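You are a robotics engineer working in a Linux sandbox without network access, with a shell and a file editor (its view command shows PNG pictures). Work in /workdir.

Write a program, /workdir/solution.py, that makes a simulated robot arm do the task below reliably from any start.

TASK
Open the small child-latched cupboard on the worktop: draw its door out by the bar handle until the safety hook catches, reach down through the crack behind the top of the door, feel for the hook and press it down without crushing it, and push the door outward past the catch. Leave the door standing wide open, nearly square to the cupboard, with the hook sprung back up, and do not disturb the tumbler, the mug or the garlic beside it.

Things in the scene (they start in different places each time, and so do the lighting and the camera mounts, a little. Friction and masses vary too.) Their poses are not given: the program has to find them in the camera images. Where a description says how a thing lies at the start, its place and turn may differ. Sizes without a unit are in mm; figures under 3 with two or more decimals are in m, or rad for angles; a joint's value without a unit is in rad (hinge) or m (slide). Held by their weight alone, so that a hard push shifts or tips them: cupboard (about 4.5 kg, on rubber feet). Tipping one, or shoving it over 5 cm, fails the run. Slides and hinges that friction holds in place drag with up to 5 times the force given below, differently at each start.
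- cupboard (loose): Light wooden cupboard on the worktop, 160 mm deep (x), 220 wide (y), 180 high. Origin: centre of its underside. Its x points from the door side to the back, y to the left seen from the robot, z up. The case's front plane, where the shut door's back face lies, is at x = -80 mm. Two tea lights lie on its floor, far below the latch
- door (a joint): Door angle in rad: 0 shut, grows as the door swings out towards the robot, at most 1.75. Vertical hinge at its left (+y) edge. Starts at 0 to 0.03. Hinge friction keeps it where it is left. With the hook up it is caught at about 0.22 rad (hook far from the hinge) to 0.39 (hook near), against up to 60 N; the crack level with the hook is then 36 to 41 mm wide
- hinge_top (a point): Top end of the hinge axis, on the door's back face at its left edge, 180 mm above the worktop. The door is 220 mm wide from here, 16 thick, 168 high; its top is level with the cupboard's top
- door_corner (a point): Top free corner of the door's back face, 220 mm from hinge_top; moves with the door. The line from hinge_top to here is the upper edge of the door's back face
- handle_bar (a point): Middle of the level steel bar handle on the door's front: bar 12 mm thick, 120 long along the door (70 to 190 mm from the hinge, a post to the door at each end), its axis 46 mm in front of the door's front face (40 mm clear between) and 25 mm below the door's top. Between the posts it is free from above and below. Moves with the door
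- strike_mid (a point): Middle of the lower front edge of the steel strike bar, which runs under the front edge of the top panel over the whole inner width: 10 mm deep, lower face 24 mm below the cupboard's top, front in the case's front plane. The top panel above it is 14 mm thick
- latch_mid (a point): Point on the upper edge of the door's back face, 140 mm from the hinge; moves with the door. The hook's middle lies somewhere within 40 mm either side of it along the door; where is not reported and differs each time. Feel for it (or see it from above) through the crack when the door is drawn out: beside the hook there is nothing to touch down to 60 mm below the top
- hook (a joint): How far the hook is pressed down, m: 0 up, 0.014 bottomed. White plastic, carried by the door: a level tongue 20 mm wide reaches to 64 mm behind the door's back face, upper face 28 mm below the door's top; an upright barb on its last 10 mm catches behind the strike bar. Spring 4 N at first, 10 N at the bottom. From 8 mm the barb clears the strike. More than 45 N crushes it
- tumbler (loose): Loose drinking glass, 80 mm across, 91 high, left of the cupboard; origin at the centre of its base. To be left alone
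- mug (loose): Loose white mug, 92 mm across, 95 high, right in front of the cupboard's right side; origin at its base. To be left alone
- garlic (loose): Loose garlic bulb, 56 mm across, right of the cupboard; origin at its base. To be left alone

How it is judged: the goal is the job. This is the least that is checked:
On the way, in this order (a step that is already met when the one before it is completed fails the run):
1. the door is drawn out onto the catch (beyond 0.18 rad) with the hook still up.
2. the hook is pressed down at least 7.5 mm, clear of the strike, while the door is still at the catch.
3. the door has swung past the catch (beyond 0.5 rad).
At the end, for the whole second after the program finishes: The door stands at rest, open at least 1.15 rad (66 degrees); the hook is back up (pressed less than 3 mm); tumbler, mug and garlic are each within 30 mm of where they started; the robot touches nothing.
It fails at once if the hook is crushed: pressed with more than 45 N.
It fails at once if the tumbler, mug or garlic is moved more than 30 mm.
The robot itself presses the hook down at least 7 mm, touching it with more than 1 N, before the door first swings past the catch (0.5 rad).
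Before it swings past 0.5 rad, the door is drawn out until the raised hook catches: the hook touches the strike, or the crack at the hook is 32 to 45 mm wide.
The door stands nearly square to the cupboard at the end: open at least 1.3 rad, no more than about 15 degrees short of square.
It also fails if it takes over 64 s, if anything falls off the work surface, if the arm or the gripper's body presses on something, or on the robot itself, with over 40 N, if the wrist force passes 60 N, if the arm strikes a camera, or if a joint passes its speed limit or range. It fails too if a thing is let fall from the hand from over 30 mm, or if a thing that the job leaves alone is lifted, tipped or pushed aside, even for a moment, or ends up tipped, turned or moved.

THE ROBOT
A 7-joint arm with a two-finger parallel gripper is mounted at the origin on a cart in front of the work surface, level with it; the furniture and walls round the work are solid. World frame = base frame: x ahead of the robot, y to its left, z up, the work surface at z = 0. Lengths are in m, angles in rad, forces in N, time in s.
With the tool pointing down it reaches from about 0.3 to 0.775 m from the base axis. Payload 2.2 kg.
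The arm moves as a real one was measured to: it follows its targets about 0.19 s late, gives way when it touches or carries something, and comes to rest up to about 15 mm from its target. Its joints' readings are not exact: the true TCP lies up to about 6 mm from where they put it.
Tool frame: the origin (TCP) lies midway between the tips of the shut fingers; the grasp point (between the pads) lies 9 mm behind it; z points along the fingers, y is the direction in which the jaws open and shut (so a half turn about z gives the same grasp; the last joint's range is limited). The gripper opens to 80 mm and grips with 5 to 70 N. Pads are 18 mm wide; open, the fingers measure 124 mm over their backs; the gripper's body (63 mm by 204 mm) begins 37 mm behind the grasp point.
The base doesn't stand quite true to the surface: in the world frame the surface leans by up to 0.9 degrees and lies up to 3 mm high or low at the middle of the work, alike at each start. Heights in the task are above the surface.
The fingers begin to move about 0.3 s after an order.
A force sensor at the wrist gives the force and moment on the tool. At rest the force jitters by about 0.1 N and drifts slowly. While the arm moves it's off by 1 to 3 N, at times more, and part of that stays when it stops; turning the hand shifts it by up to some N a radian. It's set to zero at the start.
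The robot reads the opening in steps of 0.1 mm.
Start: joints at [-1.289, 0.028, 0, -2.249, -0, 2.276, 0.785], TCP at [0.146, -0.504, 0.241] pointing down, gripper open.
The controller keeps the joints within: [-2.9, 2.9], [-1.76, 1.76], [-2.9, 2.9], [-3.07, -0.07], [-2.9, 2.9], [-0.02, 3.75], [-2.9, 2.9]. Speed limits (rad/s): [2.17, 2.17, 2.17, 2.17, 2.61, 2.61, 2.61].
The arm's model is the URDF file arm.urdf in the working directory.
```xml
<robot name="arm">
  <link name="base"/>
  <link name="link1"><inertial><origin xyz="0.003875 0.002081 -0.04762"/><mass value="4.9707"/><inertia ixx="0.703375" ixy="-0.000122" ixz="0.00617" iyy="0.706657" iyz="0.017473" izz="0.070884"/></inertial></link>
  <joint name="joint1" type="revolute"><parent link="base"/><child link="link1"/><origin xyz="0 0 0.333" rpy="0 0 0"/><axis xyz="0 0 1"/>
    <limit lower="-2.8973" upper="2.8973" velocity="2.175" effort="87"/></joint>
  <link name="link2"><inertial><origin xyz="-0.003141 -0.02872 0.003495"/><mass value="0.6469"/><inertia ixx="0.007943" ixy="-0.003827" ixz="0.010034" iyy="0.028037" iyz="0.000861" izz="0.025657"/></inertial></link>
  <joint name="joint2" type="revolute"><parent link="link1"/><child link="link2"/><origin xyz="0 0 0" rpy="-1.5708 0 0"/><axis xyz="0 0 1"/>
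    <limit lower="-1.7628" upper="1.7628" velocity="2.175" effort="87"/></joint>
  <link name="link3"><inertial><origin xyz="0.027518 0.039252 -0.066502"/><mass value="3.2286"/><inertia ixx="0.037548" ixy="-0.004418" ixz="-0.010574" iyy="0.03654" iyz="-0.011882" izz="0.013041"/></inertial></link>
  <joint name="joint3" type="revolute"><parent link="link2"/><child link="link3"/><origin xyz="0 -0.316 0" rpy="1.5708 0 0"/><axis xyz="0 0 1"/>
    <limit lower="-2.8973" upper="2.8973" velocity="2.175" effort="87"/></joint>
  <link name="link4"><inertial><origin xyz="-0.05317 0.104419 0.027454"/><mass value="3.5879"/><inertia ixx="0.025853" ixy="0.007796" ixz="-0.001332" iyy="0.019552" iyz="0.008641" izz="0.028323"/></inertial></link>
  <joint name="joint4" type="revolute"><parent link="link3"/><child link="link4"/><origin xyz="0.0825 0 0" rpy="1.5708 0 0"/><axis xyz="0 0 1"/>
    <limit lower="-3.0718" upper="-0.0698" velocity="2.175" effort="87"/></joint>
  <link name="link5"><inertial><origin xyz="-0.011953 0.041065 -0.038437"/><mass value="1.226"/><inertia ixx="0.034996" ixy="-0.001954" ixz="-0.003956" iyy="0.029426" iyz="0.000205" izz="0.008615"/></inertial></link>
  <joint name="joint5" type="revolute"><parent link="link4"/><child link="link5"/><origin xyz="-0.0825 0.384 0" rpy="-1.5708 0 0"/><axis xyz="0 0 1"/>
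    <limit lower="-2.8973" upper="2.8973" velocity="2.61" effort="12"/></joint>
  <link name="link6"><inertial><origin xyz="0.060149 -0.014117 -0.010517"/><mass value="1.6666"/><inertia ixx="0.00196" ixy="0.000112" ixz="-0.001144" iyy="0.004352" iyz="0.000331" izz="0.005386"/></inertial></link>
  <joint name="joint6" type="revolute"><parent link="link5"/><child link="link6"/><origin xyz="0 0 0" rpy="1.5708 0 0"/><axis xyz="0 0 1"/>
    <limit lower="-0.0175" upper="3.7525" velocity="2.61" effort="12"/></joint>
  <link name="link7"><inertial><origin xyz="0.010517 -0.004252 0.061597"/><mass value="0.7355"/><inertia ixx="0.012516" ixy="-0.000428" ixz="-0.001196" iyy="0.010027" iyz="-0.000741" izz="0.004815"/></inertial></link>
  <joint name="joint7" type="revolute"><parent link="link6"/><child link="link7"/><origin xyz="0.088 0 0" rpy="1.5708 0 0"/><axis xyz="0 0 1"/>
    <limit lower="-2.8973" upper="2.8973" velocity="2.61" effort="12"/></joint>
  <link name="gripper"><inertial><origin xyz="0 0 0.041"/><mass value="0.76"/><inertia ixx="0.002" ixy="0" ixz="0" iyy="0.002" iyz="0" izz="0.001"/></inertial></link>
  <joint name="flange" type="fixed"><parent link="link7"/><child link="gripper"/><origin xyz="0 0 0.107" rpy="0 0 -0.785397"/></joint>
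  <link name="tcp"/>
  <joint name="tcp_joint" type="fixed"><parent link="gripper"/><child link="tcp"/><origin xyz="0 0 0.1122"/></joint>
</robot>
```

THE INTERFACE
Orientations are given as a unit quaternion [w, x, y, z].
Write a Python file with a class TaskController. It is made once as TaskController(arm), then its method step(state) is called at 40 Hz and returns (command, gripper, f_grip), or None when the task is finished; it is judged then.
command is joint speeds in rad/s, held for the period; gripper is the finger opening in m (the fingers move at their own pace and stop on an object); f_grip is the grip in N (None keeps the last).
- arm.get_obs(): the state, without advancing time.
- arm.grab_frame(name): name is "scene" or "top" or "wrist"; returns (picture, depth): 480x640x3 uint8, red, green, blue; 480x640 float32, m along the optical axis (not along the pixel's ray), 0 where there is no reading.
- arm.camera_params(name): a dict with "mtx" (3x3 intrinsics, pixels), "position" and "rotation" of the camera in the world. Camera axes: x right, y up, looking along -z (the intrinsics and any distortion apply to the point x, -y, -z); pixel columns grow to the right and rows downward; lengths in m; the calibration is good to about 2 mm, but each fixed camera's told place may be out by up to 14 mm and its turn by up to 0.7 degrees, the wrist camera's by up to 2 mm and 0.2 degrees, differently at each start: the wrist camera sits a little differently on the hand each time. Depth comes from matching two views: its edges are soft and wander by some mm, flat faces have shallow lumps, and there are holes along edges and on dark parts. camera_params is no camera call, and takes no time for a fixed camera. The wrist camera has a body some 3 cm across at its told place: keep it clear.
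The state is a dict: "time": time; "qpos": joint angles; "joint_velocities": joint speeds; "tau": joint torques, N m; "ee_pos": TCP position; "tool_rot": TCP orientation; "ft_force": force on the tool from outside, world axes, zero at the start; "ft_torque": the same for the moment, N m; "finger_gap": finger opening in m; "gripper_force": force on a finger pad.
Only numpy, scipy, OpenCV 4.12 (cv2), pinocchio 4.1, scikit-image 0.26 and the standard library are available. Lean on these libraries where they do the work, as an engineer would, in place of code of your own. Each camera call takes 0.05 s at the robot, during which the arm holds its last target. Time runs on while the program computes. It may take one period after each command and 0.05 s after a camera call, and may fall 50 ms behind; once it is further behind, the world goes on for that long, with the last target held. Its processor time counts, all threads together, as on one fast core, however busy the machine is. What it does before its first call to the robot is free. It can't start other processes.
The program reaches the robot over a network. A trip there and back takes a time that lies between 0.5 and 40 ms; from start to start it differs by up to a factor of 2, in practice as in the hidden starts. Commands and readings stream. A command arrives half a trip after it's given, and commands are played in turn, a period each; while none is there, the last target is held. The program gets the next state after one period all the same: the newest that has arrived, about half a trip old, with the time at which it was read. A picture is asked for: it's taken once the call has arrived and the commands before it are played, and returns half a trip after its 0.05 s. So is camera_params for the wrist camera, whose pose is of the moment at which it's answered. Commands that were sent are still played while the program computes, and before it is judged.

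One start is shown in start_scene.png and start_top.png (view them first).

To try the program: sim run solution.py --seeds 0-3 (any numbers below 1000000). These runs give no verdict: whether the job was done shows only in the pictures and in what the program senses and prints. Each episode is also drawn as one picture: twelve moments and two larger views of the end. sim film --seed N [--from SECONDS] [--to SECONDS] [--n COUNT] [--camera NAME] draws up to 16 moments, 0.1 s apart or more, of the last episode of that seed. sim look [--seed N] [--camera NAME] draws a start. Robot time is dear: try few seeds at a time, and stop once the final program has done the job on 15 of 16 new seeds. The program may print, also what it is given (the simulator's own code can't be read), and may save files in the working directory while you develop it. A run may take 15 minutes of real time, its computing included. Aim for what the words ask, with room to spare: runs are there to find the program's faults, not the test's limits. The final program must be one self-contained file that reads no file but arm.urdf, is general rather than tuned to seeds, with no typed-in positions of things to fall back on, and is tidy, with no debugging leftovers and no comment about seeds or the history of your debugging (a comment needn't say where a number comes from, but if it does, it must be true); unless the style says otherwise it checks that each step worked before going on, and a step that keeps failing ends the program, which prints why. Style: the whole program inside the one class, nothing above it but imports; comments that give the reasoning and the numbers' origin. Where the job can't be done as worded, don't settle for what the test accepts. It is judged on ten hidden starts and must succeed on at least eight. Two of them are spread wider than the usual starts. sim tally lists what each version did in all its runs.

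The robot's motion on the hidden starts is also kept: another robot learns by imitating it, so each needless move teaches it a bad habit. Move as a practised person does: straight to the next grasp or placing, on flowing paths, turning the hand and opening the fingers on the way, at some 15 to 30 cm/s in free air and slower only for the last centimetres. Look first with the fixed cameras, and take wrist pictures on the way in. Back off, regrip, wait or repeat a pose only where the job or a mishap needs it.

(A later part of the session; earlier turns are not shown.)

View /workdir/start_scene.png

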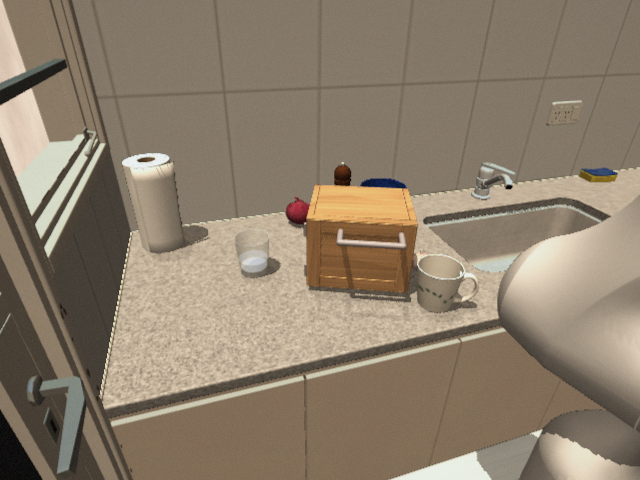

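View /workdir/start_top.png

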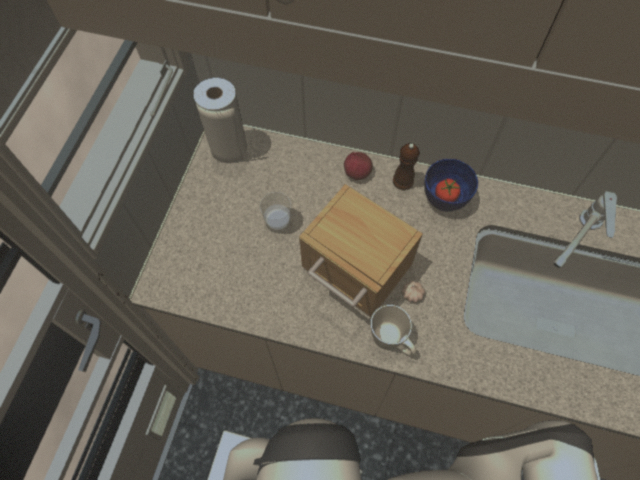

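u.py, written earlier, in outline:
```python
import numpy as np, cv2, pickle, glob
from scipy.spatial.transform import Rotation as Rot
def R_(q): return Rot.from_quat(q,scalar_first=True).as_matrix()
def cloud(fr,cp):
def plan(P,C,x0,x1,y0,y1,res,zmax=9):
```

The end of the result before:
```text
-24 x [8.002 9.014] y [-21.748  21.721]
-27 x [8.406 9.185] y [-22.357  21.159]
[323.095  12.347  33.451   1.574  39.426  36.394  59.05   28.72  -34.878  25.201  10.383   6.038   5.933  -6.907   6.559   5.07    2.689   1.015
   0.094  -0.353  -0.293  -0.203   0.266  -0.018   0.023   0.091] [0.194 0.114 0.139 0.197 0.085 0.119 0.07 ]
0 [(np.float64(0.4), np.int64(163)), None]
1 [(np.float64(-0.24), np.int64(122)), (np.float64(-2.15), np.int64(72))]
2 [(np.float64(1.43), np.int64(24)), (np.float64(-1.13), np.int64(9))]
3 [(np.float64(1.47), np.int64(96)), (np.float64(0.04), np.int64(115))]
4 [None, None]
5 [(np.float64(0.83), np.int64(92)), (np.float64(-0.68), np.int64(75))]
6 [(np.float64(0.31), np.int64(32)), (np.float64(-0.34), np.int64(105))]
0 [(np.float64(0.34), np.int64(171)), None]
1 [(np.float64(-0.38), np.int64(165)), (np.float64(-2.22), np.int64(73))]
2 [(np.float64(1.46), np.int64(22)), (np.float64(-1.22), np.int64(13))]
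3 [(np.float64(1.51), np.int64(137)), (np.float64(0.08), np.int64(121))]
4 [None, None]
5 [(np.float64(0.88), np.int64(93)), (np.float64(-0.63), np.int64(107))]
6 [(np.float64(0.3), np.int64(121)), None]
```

```bash
cd /workdir; cat > v.py <<'E'
from u import *
from scipy.optimize import least_squares
np.set_printoptions(precision=4,suppress=True,linewidth=150)
def loc(P,x):
    d=P[:,:2]-x[:2];c,s=np.cos(x[2]),np.sin(x[2]);return d@[s,-c],d@[-c,-s]
def fit(fr,cp,o,c,y):
    P,k=cloud(fr,cp);T=(P-o['ee_pos'])@R_(o['tool_rot']);k&=T[...,2]>.005
    z=P[k][:,2];top=np.median(z[abs(z-.18)<.012]);dep=top-P[...,2]
    m=cv2.morphologyEx((k&(dep>.014)&(dep<.03)).astype(np.uint8),cv2.MORPH_OPEN,np.ones((7,7)))>0
    Q=P[m][::20]
    x0=np.r_[c+np.array([[np.cos(y),-np.sin(y)],[np.sin(y),np.cos(y)]])@[-.08,.11],y]
    def r(x):
        s,n=loc(Q,x[:3]);a=abs(s-.13)-.06;b=n-.062
        h=np.where((a>0)&(b>0),np.hypot(a,b),np.maximum(a,b))
        return np.hypot(h,top-Q[:,2]-.025)-.006
    x=least_squares(r,x0,loss='soft_l1',f_scale=.001,x_scale=[1,1,10]).x
    s,n=loc(P[k&(abs(dep)<.003)],x)
    return x,top,x-x0,r(x).std()*1e3,[np.percentile(n[abs(s-a)<.01],99.7).round(4) if (abs(s-a)<.01).any() else 0 for a in(.03,.1,.19)],np.percentile(s[n>0],[.2,99.8])
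for f in sorted(glob.glob('d/ex1*')):
    log,pics,c,y=pickle.load(open(f,'rb'))
    t=np.array([l[0]['time'] for l in log]);E=np.array([l[0]['ee_pos'] for l in log])
    for fr,cp,t0,o,o2 in pics: print(*fit(fr,cp,o,c,y))
    fr,cp,t0,o,o2=pics[3];print(t0,o['time'],o2['time'],E[t==t0],o['ee_pos'],o2['ee_pos'],cp['position']-o2['ee_pos'],pics[4][1]['position']-pics[4][4]['ee_pos'])
E
python3 v.py
```

```text
[0.5677 0.1    0.1146] 0.1819044893672685 [ 0.0001 -0.0086 -0.0273] 0.8645764600954953 [np.float64(0.0144), np.float64(0.0154), np.float64(0.0159)] [0.0023 0.2179]
[0.5678 0.1009 0.1136] 0.18200401701090008 [ 0.0002 -0.0078 -0.0283] 0.790487292639533 [np.float64(0.0152), np.float64(0.0156), np.float64(0.016)] [0.0153 0.2182]
[0.5685 0.1014 0.1092] 0.18204197620168708 [ 0.0009 -0.0072 -0.0327] 0.8651497875744193 [np.float64(0.0168), np.float64(0.0158), np.float64(0.0162)] [0.0313 0.2072]
[0.5684 0.1124 0.1131] 0.1822068465085045 [ 0.0008  0.0037 -0.0288] 0.7662373102354176 [np.float64(0.0153), np.float64(0.0155), np.float64(0.0166)] [0.0012 0.1955]
[0.5716 0.1006 0.1003] 0.18301290663163755 [ 0.004  -0.008  -0.0416] 0.8037930841848292 [np.float64(0.0167), np.float64(0.0157), 0] [0.0006 0.1468]
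10.95 11.0167 11.0417 [[ 0.5578 -0.005   0.2273]] [0.5577 0.0055 0.2272] [0.5576 0.0094 0.2272] [0.076  0.0235 0.0927] [0.0764 0.0235 0.0924]
[ 0.6505  0.1199 -0.1621] 0.18343412949080343 [ 0.0206 -0.0192  0.0101] 0.8140092473016407 [np.float64(0.0159), np.float64(0.0166), np.float64(0.0162)] [0.0025 0.2178]
[ 0.6511  0.12   -0.1677] 0.1833835968145357 [ 0.0212 -0.0191  0.0045] 0.8058949815807522 [np.float64(0.0168), np.float64(0.0168), np.float64(0.016)] [0.0178 0.2067]
[ 0.6506  0.1208 -0.1649] 0.1833446643569221 [ 0.0208 -0.0183  0.0073] 0.8636420622324719 [np.float64(0.0172), np.float64(0.0169), np.float64(0.0164)] [0.0337 0.1922]
[ 0.6528  0.1306 -0.1641] 0.18384703304858083 [ 0.023  -0.0085  0.008 ] 0.8329455523804671 [np.float64(0.0164), np.float64(0.0166), np.float64(0.0165)] [0.0012 0.1789]
[ 0.6525  0.1206 -0.1637] 0.18438347955099807 [ 0.0226 -0.0185  0.0085] 0.7399759215342476 [np.float64(0.0164), np.float64(0.0166), 0] [0.0016 0.1315]
11.0 11.075 11.1 [[0.58   0.0329 0.2286]] [0.5816 0.0446 0.2286] [0.5821 0.0486 0.2286] [ 0.0791 -0.003   0.0929] [ 0.0794 -0.0017  0.0928]
```

```bash
cd /workdir; cat > solution.py <<'E'
from collections import deque

import cv2
import numpy as np
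import pinocchio as pin
from scipy.optimize import least_squares
from scipy.spatial.transform import Rotation


class TaskController:
    """Opens the child-latched cupboard, using the shut fingers as one finger.

    The finger hooks behind the handle bar and draws the door onto the catch,
    hops over the door into the crack, presses the hook and sweeps the door
    open. The hand keeps the same attitude to the door for all of it: the
    finger's narrow side (18 mm) spans the gaps, and the wrist camera hangs
    behind the door, where it looks into the crack.

    The tool's place is held in door coordinates, so that turning `heading`
    alone carries it round the hinge:
      hx, hy, top  the top end of the hinge in the world
      heading      the door's yaw in the world; it falls as the door opens
      along        distance from the hinge along the door
      out          distance in front of the door's back face
      down         depth below the door's top
      twist        the hand's yaw less the door's
    A move is a smooth stroke in these; strokes overlap to round the corners.
    """

    class Failed(Exception):
        """A step did not work and cannot be put right."""

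    AXES = ("hx", "hy", "top", "heading", "along", "out", "down", "twist")
    DT = 0.025

    # The cupboard, from the task's description (m).
    WIDTH, DEPTH, HEIGHT, DOOR_THICK = 0.220, 0.160, 0.180, 0.016
    BAR_ALONG, BAR_HALF, BAR_RADIUS = 0.130, 0.060, 0.006
    BAR_OUT, BAR_DOWN = 0.062, 0.025
    HOOK_RANGE = (0.100, 0.180)
    HOOK_DOWN, HOOK_LENGTH, HOOK_HALF = 0.028, 0.064, 0.010
    AJAR = 0.015          # rad, the middle of the door's starting range
    OPEN_ANGLE = 1.55     # rad: square, and well short of the stop at 1.75

    FINGER_HALF = 0.009   # half the pads' width
    GAP_OUT = 0.036       # the middle of the 40 mm between door and bar
    CRACK_OUT = -0.017    # the middle of the crack at its narrowest, 36 mm
    PULL_DOWN = 0.035     # 10 mm past the bar's axis; the body starts at 46 mm
    CLEAR_DOWN = -0.012   # the fingertip passes over the door at this height
    SWEEP_DOWN = 0.018    # behind the door, yet 10 mm above the raised tongue

    # The cupboard would tip at about 20 N on the handle (4.5 kg, handle 155 mm
    # up, feet some 70 mm from the middle). The hook bottoms at 10 N, and the
    # force reading may be 3 N out.
    CATCH_FORCE, PRESS_FORCE, JAM_FORCE = 6.0, 13.0, 16.0

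    # The arm acts as a spring at the tool plus one at each joint, with dry
    # friction: rounded from its logged torques and tracking errors.
    TOOL_STIFFNESS = np.array([400.0, 400, 400, 15, 15, 15])
    JOINT_STIFFNESS = np.array([40.0, 35, 55, 27, 30, 25, 10])
    JOINT_FRICTION = np.array([0.9, 0.9, 0.9, 0.7, 0.5, 0.7, 0.3])
    LAG = 0.22            # s: the arm's 0.19 plus the network

    # ------------------------------------------------------------ interface

    def __init__(self, arm):
        self.arm = arm
        self.model = pin.buildModelFromUrdf("arm.urdf")
        self.data = self.model.createData()
        self.tcp = self.model.getFrameId("tcp")
        self.forces = deque(maxlen=10)
        self.trail = deque(maxlen=40)   # (time, position, yaw) asked for lately
        self.strokes = []
        self.clock = 0.0
        self.force_zero = np.zeros(3)
        self.slip = np.zeros(7)         # which way each joint last moved, -1..1
        self.trim = np.zeros(6)         # integral of the tool's pose error
        self.soft = np.zeros((0, 3))    # directions in which the tool may give way
        self.script = self.job()

    def step(self, state):
        self.state = state
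        self.forces.append(state["ft_force"])
        try:
            next(self.script)
        except StopIteration:
            return None
        except self.Failed as reason:
            print(f"Stopped: {reason}")
            return None
        return self.servo(), 0.0, 20.0

    # -------------------------------------------------------------- the job

    def job(self):
        self.begin(*self.find_cupboard())
        yield from self.reach_handle()
        yield from self.draw_to_catch()
        yield from self.press_hook()
        yield from self.push_past_catch()
        yield from self.sweep_open()

    def reach_handle(self):
        """Go over the handle, correct by a wrist picture, and dip in behind the bar."""
        # From 90 mm up the wrist camera takes in the whole handle, even with
        # the fixed cameras 30 mm out, and the arm stays under the wall units.
        way = np.hypot(self.goal["along"] - self.BAR_ALONG, self.goal["out"] - self.GAP_OUT)
        seconds = way / 0.28 + 0.6
        self.glide(seconds, along=self.BAR_ALONG, out=self.GAP_OUT, down=-0.090, twist=0.0)
        self.glide(1.4, after=seconds - 0.5, down=self.CLEAR_DOWN)
        yield from self.wait(seconds - 0.1)
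        for _ in range(3):
            fix = self.find_handle()
            if fix:
                break
            yield
        else:
            raise self.Failed("the wrist camera does not find the handle")
        self.case_yaw = fix["heading"] + self.AJAR
        self.glide(0.6, **fix)
        yield from self.wait(0.6)
        self.tare()
        self.glide(0.9, down=self.PULL_DOWN)
        while self.strokes:
            if self.force()[2] > 8.0:
                yield from self.back_out()
                raise self.Failed("the finger does not go in behind the handle")
            yield

    def draw_to_catch(self):
        """Pull the bar along its arc until the hook is felt to hold the door."""
        touch_out = self.BAR_OUT - self.BAR_RADIUS - self.FINGER_HALF
        self.glide(0.4, out=touch_out)
        self.glide(2.2, after=0.2, ramp=0.3, heading=self.case_yaw - 0.56)
        while True:
            self.soft = self.outward()[None]
            pull = -self.force() @ self.outward()
            angle = self.angle_at_finger(touch_out)
            if pull > self.CATCH_FORCE and angle > 0.18:
                break
            if pull > self.JAM_FORCE or not self.strokes:
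                yield from self.back_out()
                raise self.Failed(f"no catch felt: {pull:.0f} N with the door at {angle:.2f} rad")
            yield
        self.halt(heading=self.case_yaw - angle)

    def press_hook(self):
        """Hop from the handle into the crack and press the hook to the bottom."""
        self.glide(0.3, out=self.GAP_OUT + 0.003)
        self.glide(0.6, after=0.1, down=self.CLEAR_DOWN)
        yield from self.wait(0.6)
        for _ in range(3):
            view = self.wrist_view()
            heading = self.find_door(view, self.goal["heading"])
            if not 0.18 < self.case_yaw - heading < 0.45:
                raise self.Failed("the door does not stand at the catch")
            self.hook_along = self.find_hook(view, heading)
            if self.hook_along is None:
                self.hook_along = self.hook_from_catch(self.case_yaw - heading)
            self.glide(0.8, heading=heading, along=self.hook_along, out=self.CRACK_OUT)
            yield from self.wait(0.7)
            if (yield from self.feel_hook()):
                return
            yield from self.back_out()
        raise self.Failed("the finger does not find the hook")

    def feel_hook(self):
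        """Go down the crack; True if something met at the tongue's depth gives way like the hook."""
        self.glide(0.8, down=self.HOOK_DOWN - 0.006)
        self.glide(1.0, after=0.5, ramp=0.3, down=0.048)
        yield from self.wait(0.4)
        self.tare()
        while self.force()[2] < 3.0:
            if not self.strokes:
                return False
            yield
        met = self.measured()["down"]
        if abs(met - self.HOOK_DOWN) > 0.009:
            return False
        self.halt(down=self.now["down"])
        self.soft = np.array([[0.0, 0.0, 1.0]])
        deadline = self.clock + 3.0
        while self.clock < deadline:
            self.keep_pressing()
            if self.force()[2] > 10.5 and self.measured()["down"] > self.HOOK_DOWN + 0.009:
                return True
            yield
        return False

    def push_past_catch(self):
        """Start the door outward with the hook held down until the barb is out of the case."""
        clear = np.arctan2(self.HOOK_LENGTH, self.hook_along - self.HOOK_HALF) + 0.05
        self.glide(2.0, heading=self.case_yaw - clear - 0.3)
        while self.angle_at_finger(self.CRACK_OUT) < clear:
            self.keep_pressing()
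            if -self.force() @ self.outward() > self.JAM_FORCE or not self.strokes:
                yield from self.back_out()
                raise self.Failed("the door does not pass the catch")
            yield

    def sweep_open(self):
        """Let the hook rise, push the door square, lift off and check the result."""
        self.soft = np.zeros((0, 3))
        heading = self.case_yaw - self.OPEN_ANGLE
        self.glide(0.6, down=self.SWEEP_DOWN, out=-self.FINGER_HALF)
        self.glide(1.8, after=0.3, heading=heading, twist=0.4)
        while self.strokes:
            if -self.force() @ self.outward() > self.JAM_FORCE:
                yield from self.back_out()
                raise self.Failed("the door jams on its way open")
            yield
        yield from self.wait(0.1)
        self.glide(0.4, out=-0.025)
        self.glide(0.8, after=0.1, down=-0.05)
        yield from self.wait(1.1)
        view = self.wrist_view()
        heading = self.find_door(view, heading)
        hook = self.find_hook(view, heading)
        print(f"Door open {self.case_yaw - heading:.2f} rad", hook)

    def back_out(self):
        """Lift the finger clear of the door."""
        self.halt()
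        self.glide(0.7, down=self.CLEAR_DOWN)
        yield from self.wait(0.9)

    def keep_pressing(self):
        """Sink or rise so as to hold PRESS_FORCE; the gain is low enough for the arm's lag."""
        sink = np.clip(0.005 * (self.PRESS_FORCE - self.force()[2]), -0.03, 0.04) * self.DT
        self.now["down"] += sink
        self.goal["down"] += sink

    def hook_from_catch(self, angle):
        """The hook's place that would stop the door at this angle (barb 54 mm back, strike 10 mm deep)."""
        along = (0.054 * np.cos(angle) - 0.010) / np.sin(angle) - self.HOOK_HALF
        return np.clip(along, *self.HOOK_RANGE)

    # --------------------------------------------------------------- vision

    def camera_points(self, name, stride):
        """A depth picture as points in the camera's frame, and where they are valid."""
        depth = self.arm.grab_frame(name)[1][::stride, ::stride]
        k = self.cameras[name]["mtx"]
        row, col = np.mgrid[:480:stride, :640:stride]
        rays = np.dstack([(col - k[0, 2]) / k[0, 0], (k[1, 2] - row) / k[1, 1], -np.ones(row.shape)])
        return rays * depth[..., None], depth > 0

    def find_cupboard(self):
        """Rough centre and yaw of the cupboard: the mean of what the fixed cameras see."""
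        self.cameras = {name: self.arm.camera_params(name) for name in ("top", "scene", "wrist")}
        for _ in range(3):
            found = [f for f in map(self.find_top_face, ("top", "scene")) if f is not None]
            if found:
                x, y, yaw = np.mean(found, axis=0)
                return np.array([x, y]), yaw
        raise self.Failed("neither fixed camera finds the cupboard")

    def find_top_face(self, name):
        """(x, y, yaw) of the level patch at the cupboard's height that has its size, or None."""
        points, valid = self.camera_points(name, 2)
        pose = self.pose(self.cameras[name]["position"], self.cameras[name]["rotation"])
        points = points[valid] @ pose.rotation.T + pose.translation
        cell, corner = 0.005, np.array([0.2, -0.7])   # a plan of all that is within reach
        points = points[np.all((points[:, :2] > corner) & (points[:, :2] < (0.95, 0.7)), axis=1)]
        # Heights count from the worktop as this camera sees it, which takes out its offset.
        height = points[:, 2] - np.median(points[np.abs(points[:, 2]) < 0.035, 2])
        cells = ((points[np.abs(height - self.HEIGHT) < 0.014, :2] - corner) / cell).astype(int)
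        plan = np.zeros((281, 151), np.uint8)
        plan[cells[:, 1], cells[:, 0]] = 1
        # Fill between the samples, then drop the handle and anything else that is thin.
        plan = cv2.morphologyEx(plan, cv2.MORPH_CLOSE, np.ones((3, 3), np.uint8))
        plan = cv2.morphologyEx(plan, cv2.MORPH_OPEN, cv2.getStructuringElement(cv2.MORPH_ELLIPSE, (9, 9)))
        best, least = None, 0.06
        for outline in cv2.findContours(plan, cv2.RETR_EXTERNAL, cv2.CHAIN_APPROX_SIMPLE)[0]:
            centre, size, degrees = cv2.minAreaRect(outline)
            misfit = np.abs(np.sort(size) * cell - (self.DEPTH + self.DOOR_THICK, self.WIDTH)).sum()
            if misfit < least:
                # The door is on the side that faces the robot.
                yaw = np.radians((degrees + 45) % 90 - 45)
                best, least = (*(corner + (np.array(centre) + 0.5) * cell), yaw), misfit
        return best

    def wrist_view(self):
        """A wrist picture as world points, and which of them are valid and not the fingers."""
        points, valid = self.camera_points("wrist", 2)
        # The picture is 0.05 s older than the state that follows it.
        before, after = self.state, self.arm.get_obs()
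        share = np.clip(1 - 0.047 / (after["time"] - before["time"]), 0, 1)
        tool = pin.SE3.Interpolate(self.tool_pose(before), self.tool_pose(after), share)
        points = points @ self.mount.rotation.T + self.mount.translation
        valid &= (points[..., 2] > 0.004) | (points[..., 0] > 0.015)
        return points @ tool.rotation.T + tool.translation, valid

    def find_handle(self):
        """The hinge and the shut door's heading, from a fit of the U-shaped handle, or None."""
        points, valid = self.wrist_view()
        guess = np.array([self.goal[axis] for axis in ("hx", "hy", "heading")])
        along, out = self.door_plane(points, *guess)
        valid &= (np.abs(along - self.BAR_ALONG) < 0.12) & (np.abs(out - self.GAP_OUT) < 0.08)
        level = points[valid & (np.abs(points[..., 2] - self.HEIGHT) < 0.015), 2]
        if len(level) < 500:
            return None
        top = np.median(level)
        down = top - points[..., 2]
        tube = points[self.solid(valid & (down > 0.014) & (down < 0.030))][::6]
        if len(tube) < 60:
            return None

        def off_tube(door):
            along, out = self.door_plane(tube, *door)
            past_post, past_bar = np.abs(along - self.BAR_ALONG) - self.BAR_HALF, out - self.BAR_OUT
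            aside = np.maximum(past_post, past_bar)
            return np.hypot(aside, top - tube[:, 2] - self.BAR_DOWN) - self.BAR_RADIUS

        # Start with the U's centre of mass, 12 mm behind the bar, on that of the points.
        guess[:2] += tube[:, :2].mean(axis=0) - self.door_point(*guess, self.BAR_ALONG, self.BAR_OUT - 0.012)
        fit = least_squares(off_tube, guess, loss="soft_l1", f_scale=0.001, x_scale=(1, 1, 10), max_nfev=25)
        span = np.ptp(self.door_plane(tube, *fit.x)[0])
        if np.mean(np.abs(fit.fun) < 0.002) < 0.8 or span < 2 * self.BAR_HALF - 0.005:
            return None
        return dict(hx=fit.x[0], hy=fit.x[1], heading=fit.x[2], top=top)

    def find_door(self, view, heading):
        """The heading of the door's top edge, looked for near the given heading."""
        points, valid = view
        hinge = self.goal["hx"], self.goal["hy"]
        edge = points[self.solid(valid & (np.abs(points[..., 2] - self.goal["top"]) < 0.006))]
        along, out = self.door_plane(edge, *hinge, heading)
        off_case = self.door_plane(edge, *hinge, self.case_yaw)[1] > 0.012
        keep = off_case & (along > 0.08) & (along < self.WIDTH - 0.01) & (np.abs(out) < 0.07)
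        if keep.sum() < 100:
            raise self.Failed("the wrist camera does not find the door")
        along, out = along[keep], out[keep]
        turn = np.arctan2(out, along) - np.arcsin(self.DOOR_THICK / 2 / np.hypot(along, out))
        return heading - np.median(turn)

    def find_hook(self, view, heading):
        """How far along the door the raised tongue lies, or None if none is seen."""
        points, valid = view
        along, out = self.door_plane(points, self.goal["hx"], self.goal["hy"], heading)
        down = self.goal["top"] - points[..., 2]
        tongue = self.solid(valid & (np.abs(down - self.HOOK_DOWN) < 0.005) & (out < -0.005) & (out > -0.045)
                            & (along > self.HOOK_RANGE[0] - 0.02) & (along < self.HOOK_RANGE[1] + 0.02))
        if tongue.sum() < 60:
            return None
        return np.median(along[tongue])

    @staticmethod
    def solid(mask):
        """The mask without the thin false rims that soft depth edges leave."""
        return cv2.morphologyEx(mask.astype(np.uint8), cv2.MORPH_OPEN, np.ones((4, 4), np.uint8)) > 0

    # ------------------------------------------------------------- geometry

    @staticmethod
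    def pose(position, quaternion):
        return pin.SE3(Rotation.from_quat(quaternion, scalar_first=True).as_matrix(), np.array(position))

    def tool_pose(self, state):
        return self.pose(state["ee_pos"], state["tool_rot"])

    @staticmethod
    def door_plane(points, hx, hy, heading):
        """World points as (along, out)."""
        x, y = points[..., 0] - hx, points[..., 1] - hy
        cos, sin = np.cos(heading), np.sin(heading)
        return x * sin - y * cos, -x * cos - y * sin

    @staticmethod
    def door_point(hx, hy, heading, along, out):
        """(along, out) as world x, y."""
        cos, sin = np.cos(heading), np.sin(heading)
        return np.array([hx + along * sin - out * cos, hy - along * cos - out * sin])

    def outward(self):
        return -np.array([np.cos(self.now["heading"]), np.sin(self.now["heading"]), 0.0])

    def measured(self):
        """Where the fingertip really is, in the present door coordinates."""
        tip = self.state["ee_pos"]
        along, out = self.door_plane(tip, self.now["hx"], self.now["hy"], self.now["heading"])
        return dict(along=along, out=out, down=self.now["top"] - tip[2])

    def angle_at_finger(self, out):
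        """The door's angle, given that the fingertip is `out` in front of its back face."""
        x, y = self.door_plane(self.state["ee_pos"], self.now["hx"], self.now["hy"], self.case_yaw)
        return np.arctan2(y, x) - np.arcsin(out / np.hypot(x, y))

    # --------------------------------------------------------------- motion

    def begin(self, centre, yaw):
        """Set up door coordinates from the rough pose, with the tool where it stands."""
        tool = self.tool_pose(self.state)
        wrist = self.cameras["wrist"]
        self.mount = tool.actInv(self.pose(wrist["position"], wrist["rotation"]))
        self.q_ref = self.state["qpos"].copy()
        self.q_sent = self.q_ref.copy()
        hx, hy = self.door_point(*centre, yaw, -self.WIDTH / 2, (self.DEPTH - self.DOOR_THICK) / 2)
        twist = np.arctan2(tool.rotation[1, 0], tool.rotation[0, 0]) - yaw
        self.now = dict(hx=hx, hy=hy, top=self.HEIGHT, heading=yaw, twist=twist)
        self.now.update(self.measured())
        self.goal = dict(self.now)

    def glide(self, seconds, after=0.0, ramp=0.6, **goal):
        """Add a stroke to the goal, on top of those still running."""
        change = {axis: value - self.goal[axis] for axis, value in goal.items()}
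        self.goal.update(goal)
        self.strokes.append((self.clock + after, seconds, min(ramp, seconds / 2), change))

    def halt(self, **place):
        """Drop all strokes and stay where the finger is, or at the given place."""
        self.strokes = []
        self.soft = np.zeros((0, 3))
        self.now.update(place or self.measured())
        self.goal = dict(self.now)
        self.trail.clear()

    def wait(self, seconds):
        for _ in range(round(seconds / self.DT)):
            yield

    @staticmethod
    def progress(t, seconds, ramp):
        """Share of a stroke done at time t: steady speed between two cosine ramps."""
        def run_up(t):
            within = min(max(t, 0.0), ramp)
            return (within - ramp / np.pi * np.sin(np.pi * within / ramp)) / 2 + max(t - ramp, 0.0)
        return (run_up(t) - run_up(t - seconds + ramp)) / (seconds - ramp)

    def tare(self):
        self.force_zero = np.mean(self.forces, axis=0)

    def force(self):
        """The force on the tool since the last tare, over three readings."""
        return np.mean(list(self.forces)[-3:], axis=0) - self.force_zero

    @staticmethod
    def pose_error(position, yaw, pose):
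        """From a pose to the given place with the tool pointing down, in world axes."""
        rotation = pin.rpy.rpyToMatrix(np.pi, 0.0, yaw)
        return np.r_[position - pose.translation, pin.log3(rotation @ pose.rotation.T)]

    def servo(self):
        """Advance the strokes by a period and return the joint speeds that follow them."""
        for start, seconds, ramp, change in self.strokes:
            t = self.clock - start
            share = self.progress(t + self.DT, seconds, ramp) - self.progress(t, seconds, ramp)
            for axis, amount in change.items():
                self.now[axis] += share * amount
        self.clock += self.DT
        self.strokes = [s for s in self.strokes if self.clock < s[0] + s[1]]
        hx, hy, top, heading, along, out, down, twist = (self.now[axis] for axis in self.AXES)
        position, yaw = np.r_[self.door_point(hx, hy, heading, along, out), top - down], heading + twist

        # Inverse kinematics; joint 3 stays at zero, which keeps the elbow up.
        last = self.q_ref
        for _ in range(2):
            jacobian = pin.computeFrameJacobian(self.model, self.data, self.q_ref, self.tcp, pin.LOCAL_WORLD_ALIGNED)
            error = self.pose_error(position, yaw, pin.updateFramePlacement(self.model, self.data, self.tcp))
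            square = np.vstack([jacobian, np.eye(7)[2]])
            inverse = np.linalg.solve(square.T @ square + 1e-4 * np.eye(7), square.T)
            self.q_ref = self.q_ref + inverse @ np.r_[error, -self.q_ref[2]]

        # Lead each joint by what its friction would hold it back.
        self.slip = np.clip(self.slip + (self.q_ref - last) / 0.004, -1, 1)
        stiffness = jacobian.T * self.TOOL_STIFFNESS @ jacobian + np.diag(self.JOINT_STIFFNESS)
        lead = np.linalg.solve(stiffness, self.JOINT_FRICTION * self.slip)

        # Take out the remaining error against where the tool was sent LAG ago,
        # except in the directions in which it is meant to give way.
        self.trail.append((self.state["time"], *position, yaw))
        times, *places = np.array(self.trail).T
        due = np.array([np.interp(self.state["time"] - self.LAG, times, p) for p in places])
        error = self.pose_error(due[:3], due[3], self.tool_pose(self.state))
        error[:3] -= self.soft.T @ (self.soft @ error[:3])
        limit = np.repeat([0.025, 0.08], 3)
        self.trim = np.clip(self.trim + 3.0 * self.DT * error, -limit, limit)

        target = self.q_ref + lead + inverse[:, :6] @ (self.trim + 0.4 * error)
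        target = np.clip(target, self.model.lowerPositionLimit + 0.05, self.model.upperPositionLimit - 0.05)
        speeds = np.clip((target - self.q_sent) / self.DT, -1.5, 1.5)
        self.q_sent += speeds * self.DT
        return speeds
E
cat > tail.py <<'E'


import pickle as _pk, time as _tm, sys as _sys
_B=TaskController
class _Arm:
    def __init__(s,a): s.a=a; s.fr=[]
    def __getattr__(s,n): return getattr(s.a,n)
    def grab_frame(s,n):
        f=s.a.grab_frame(n); s.fr.append((n,f)); return f
class TaskController(_B):
    def __init__(s,arm):
        super().__init__(_Arm(arm)); s.log=[]; s.views=[]; s.ph=None
    def wrist_view(s):
        v=super().wrist_view(); s.views.append((s.state['time'],v,s.arm.fr[-1][1][0],dict(s.goal),getattr(s,'case_yaw',0))); return v
    def find_handle(s):
        g=dict(s.goal); r=super().find_handle(); print('handle',r and {k:(round(float(v),3),round(float(v-g[k]),3)) for k,v in r.items()}); return r
    def find_door(s,v,h):
        r=super().find_door(v,h); print('door seen %.3f expected %.3f'%(s.case_yaw-r,s.case_yaw-h)); return r
    def find_hook(s,v,h):
        r=super().find_hook(v,h); print('hook',r and np.round(r,4),'from catch %.3f'%s.hook_from_catch(s.case_yaw-h)); return r
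    def step(s,st):
        r=super().step(st)
        g=s.script; n=[]
        while g is not None and hasattr(g,'gi_code'):
            if g.gi_code.co_name not in('job','wait'): n.append(g.gi_code.co_name)
            g=g.gi_yieldfrom
        if n!=s.ph: s.ph=n; print('%.2f'%st['time'],n)
        if hasattr(s,'now'): s.log.append(dict(st=st,now=dict(s.now),m=s.measured(),F=st['ft_force']-s.force_zero,ow=s.outward(),trim=s.trim.copy(),ph=n,tr=s.trail[-1] if s.trail else None,cy=getattr(s,'case_yaw',0),v=None if r is None else r[0]))
        if r is None:
            f='d/run_%d.pkl'%(_tm.time()*1000); print(f); _pk.dump((s.log,[(t,(v[0].astype('f4'),v[1]),i,g,c) for t,v,i,g,c in s.views],s.arm.fr[:2],s.cameras),open(f,'wb'))
        return r
E
cat > go.sh <<'E'
cat solution.py tail.py > dbg.py; sim run dbg.py --seeds $1
E
cat > show.py <<'E'
from u import *
import sys
fs=sys.argv[1:]
pl=[];rows=[]
for f in fs:
    log,views,_,_=pickle.load(open(f,'rb'));log=[l for l in log if l['tr']]
    t=np.array([l['st']['time'] for l in log]);P=np.array([l['st']['ee_pos'] for l in log]);T=np.array([l['tr'] for l in log])
    ow=np.array([l['ow'] for l in log]);al=np.cross(ow,[0,0,-1]);F=np.array([l['F'] for l in log])
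    E=P-np.array([np.interp(t-.22,t,T[:,j]) for j in(1,2,3)]).T
    dr=lambda A:np.c_[(A*ow).sum(1),(A*al).sum(1),A[:,2]]
    Rz=np.array([R_(l['st']['tool_rot'])[:,2] for l in log])
    pl+=[('err out/along/z mm; tilt/10 mrad',t,np.c_[dr(E)*1e3,dr(Rz)[:,:2]*100]),('F out/along/z',t,dr(F)),('down meas, ref; speed cm/s',t,np.c_[[np.clip(l['m']['down'],-.02,1)*1e3 for l in log],[np.clip(l['now']['down'],-.02,1)*1e3 for l in log],np.linalg.norm(np.gradient(P,t,axis=0),axis=1)*100])]
    r=[np.vstack([cv2.resize(i[:,:,::-1],(480,360)),cv2.resize(cv2.applyColorMap(np.clip((v[0][...,2]-.12)*3000,0,255).astype(np.uint8)*v[1],cv2.COLORMAP_TURBO),(480,360))]) for _,v,i,g,c in views[:4]]
    rows.append(np.hstack(r+[r[0]*0]*(4-len(r))))
cv2.imwrite('a.png',np.vstack(rows));cv2.imwrite('b.png',plot(pl,H=260))
E
sh go.sh 1-1; python3 show.py $(ls d/run*|tail -1)
```

```text
seed 1: ran (15.64 s, 0.06 s of it while the program computed)
  peaks (forces smoothed over 0.04 s; joint_speed as a share of its limit): {'wrist_N': 20.73, 'joint_speed': 0.46}
  printed:
    0.00 ['reach_handle']
    handle {'hx': (0.651, 0.011), 'hy': (0.118, -0.013), 'heading': (-0.171, -0.013), 'top': (0.183, 0.003)}
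    4.63 ['draw_to_catch']
    6.51 ['press_hook']
    door seen 0.288 expected 0.304
    hook 0.1307 from catch 0.137
    7.89 ['press_hook', 'feel_hook']
    9.72 ['push_past_catch']
    10.89 ['sweep_open']
    door seen 1.565 expected 1.550
    hook 0.1301 from catch 0.100
    Door open 1.57 rad 0.13010854345920023
    14.19 []
    d/run_1799217424519.pkl
seed 1 drawn, picture: /workdir/pics/film_7_1.png
1 run
```

View /workdir/pics/film_7_1.png

View /workdir/a.png

View /workdir/b.png

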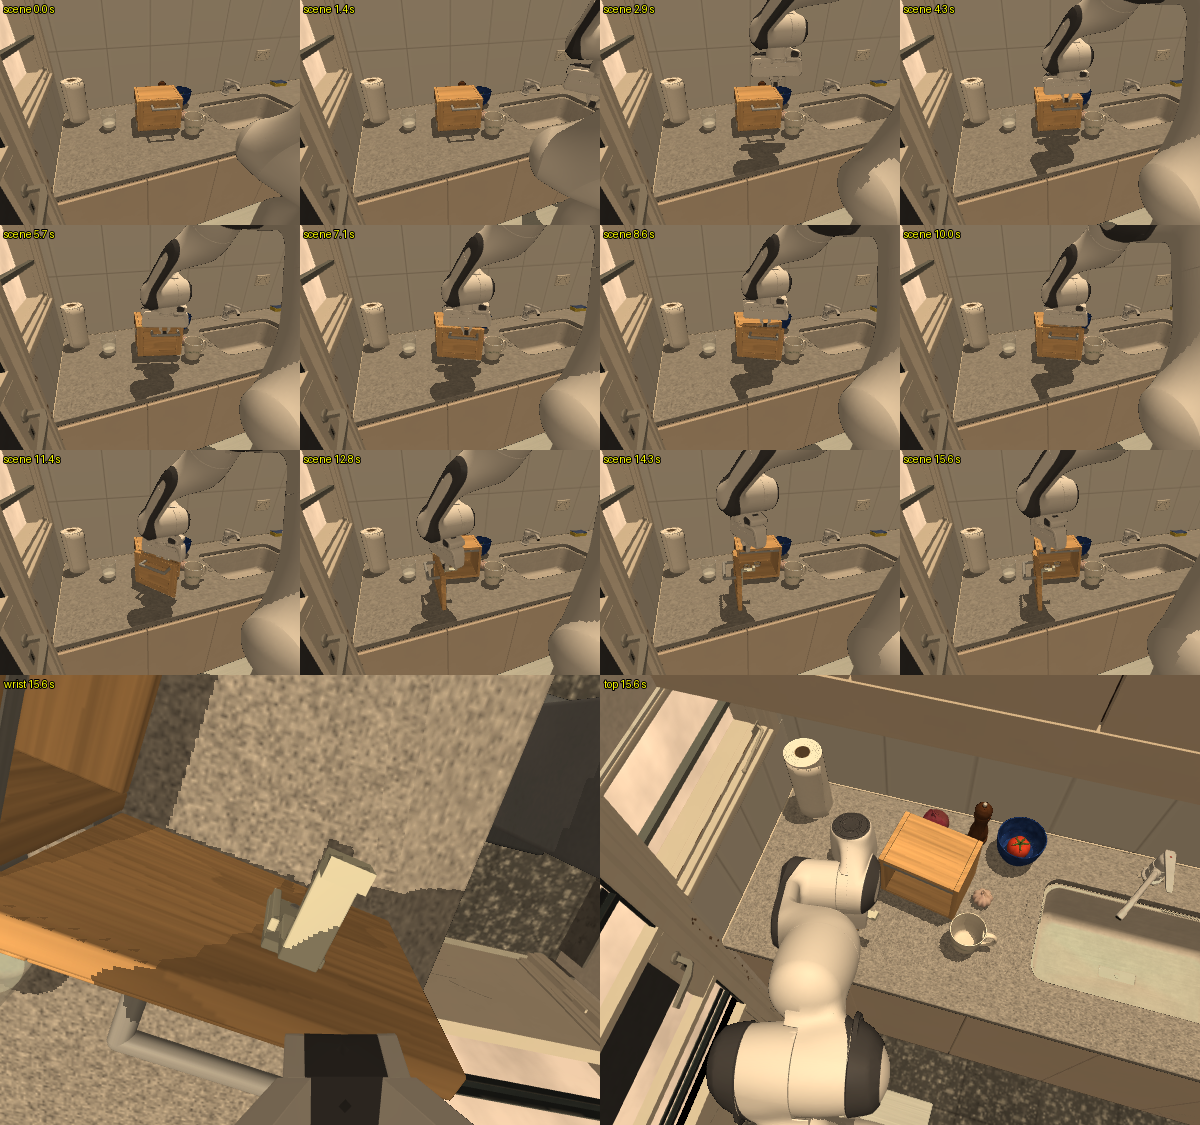

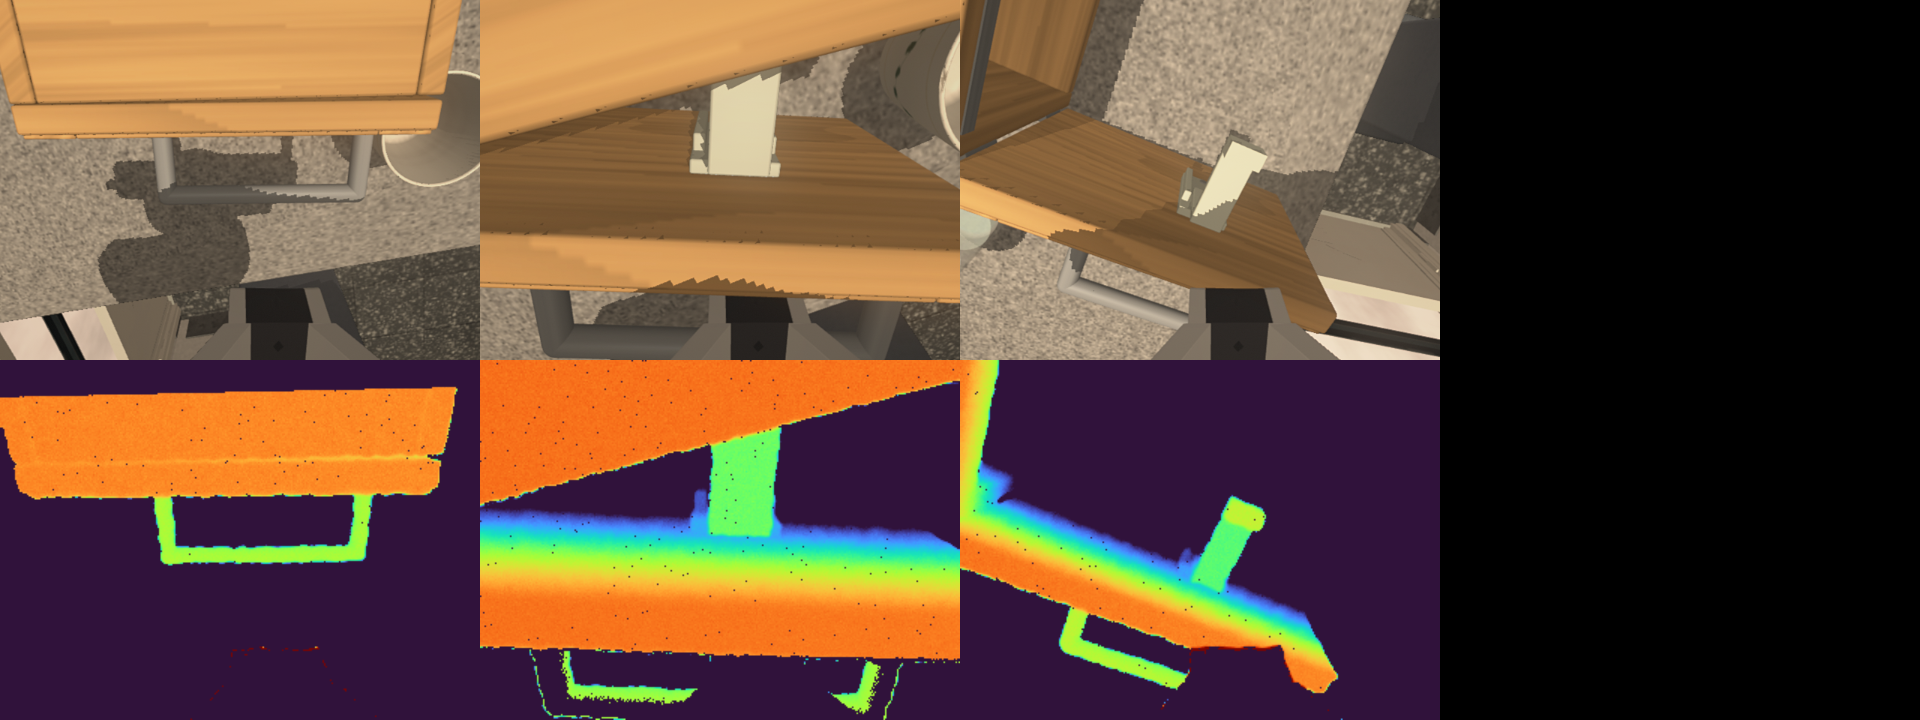

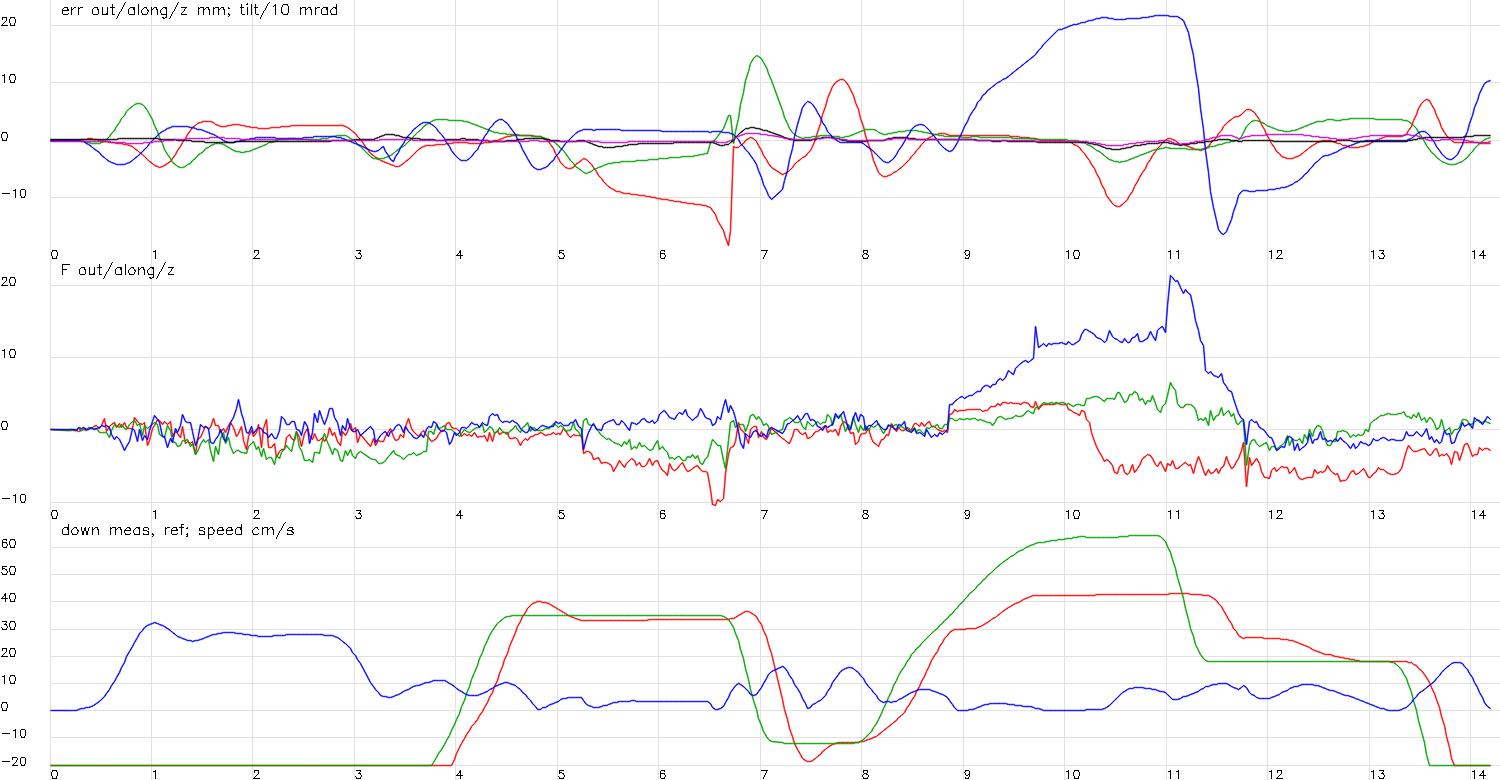

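```bash
cd /workdir; cat > v.py <<'E'
from u import *
import pinocchio as pin
from scipy.optimize import least_squares
np.set_printoptions(precision=3,suppress=True,linewidth=150)
m=pin.buildModelFromUrdf('arm.urdf');d=m.createData();fid=m.getFrameId('tcp')
log=pickle.load(open(sorted(glob.glob('d/run*'))[0],'rb'))[0][:-1]
t=np.array([l['st']['time'] for l in log]);Q=np.array([l['st']['qpos'] for l in log]);V=np.array([l['st']['joint_velocities'] for l in log])
Qr=Q[0]+np.cumsum([l['v'] for l in log],0)*.025
tg=np.array([l['st']['tau']-pin.computeGeneralizedGravity(m,d,l['st']['qpos']) for l in log])
J=np.array([pin.computeFrameJacobian(m,d,q,fid,pin.LOCAL_WORLD_ALIGNED).copy() for q in Q]);JT=J.transpose(0,2,1)
gap=np.convolve(np.gradient(t)>.035,np.ones(13),'same')>0
def res(x):
    E=np.array([np.interp(t-x[18],t,a) for a in Qr.T]).T-Q
    Kp=JT@np.diag([x[0]]*3+[x[1]]*3)@J+np.diag(x[4:11]);Kd=JT@np.diag([x[2]]*3+[x[3]]*3)@J+np.diag(x[11:18])
    r=np.einsum('nij,nj->ni',Kp,E)-np.einsum('nij,nj->ni',Kd,V)-tg+x[19:26]
    return r[~gap].ravel()
s=least_squares(res,np.r_[750,15,37,2,[40,30,50,25,35,25,10],[4,6,5,5,3,2,1],.06,np.zeros(7)],x_scale='jac')
print(s.x,s.fun.reshape(-1,7).std(0))
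free=((t<5.1)|((t>6.9)&(t<8.7))|(t>13.5))&~gap
A=np.gradient(V,t,axis=0);In=np.array([pin.rnea(m,d,q,v,a)-pin.computeGeneralizedGravity(m,d,q) for q,v,a in zip(Q,V,A)])
for j in range(7):
    k=free&(abs(V[:,j])>.015)
    if k.sum()>8: print(j,k.sum(),(V[k,j]>0).sum(),np.linalg.lstsq(np.c_[np.sign(V[k,j]),V[k,j],A[k,j],np.ones(k.sum())],(tg-In)[k,j],rcond=None)[0])
print(Q[-1],Q.min(0),Q.max(0))
E
python3 v.py
```

```text
[345.618   5.688  31.154   0.709  48.346  45.523  35.109  18.361  34.755  30.861  14.075   6.382   8.141   2.514   4.661  -0.612   3.77    1.787
   0.112  -0.434  -0.244  -0.321   0.202  -0.086   0.095   0.062] [0.156 0.124 0.15  0.236 0.127 0.296 0.073]
0 167 113 [ 0.832  0.506  0.328 -0.476]
1 237 153 [ 1.089 -0.347  0.22  -1.202]
2 10 5 [ 0.719  7.661  0.246 -0.268]
3 213 92 [ 0.83  -0.15   0.129  0.885]
5 183 86 [ 0.738 -0.356  0.05   0.185]
6 139 85 [ 0.318 -0.021  0.04  -0.007]
[ 0.209  0.033  0.    -2.237  0.008  2.279  2.297] [-1.289 -0.25  -0.002 -2.531 -0.003  2.172  0.785] [ 0.245  0.414  0.006 -1.946  0.008  2.482  2.336]
```

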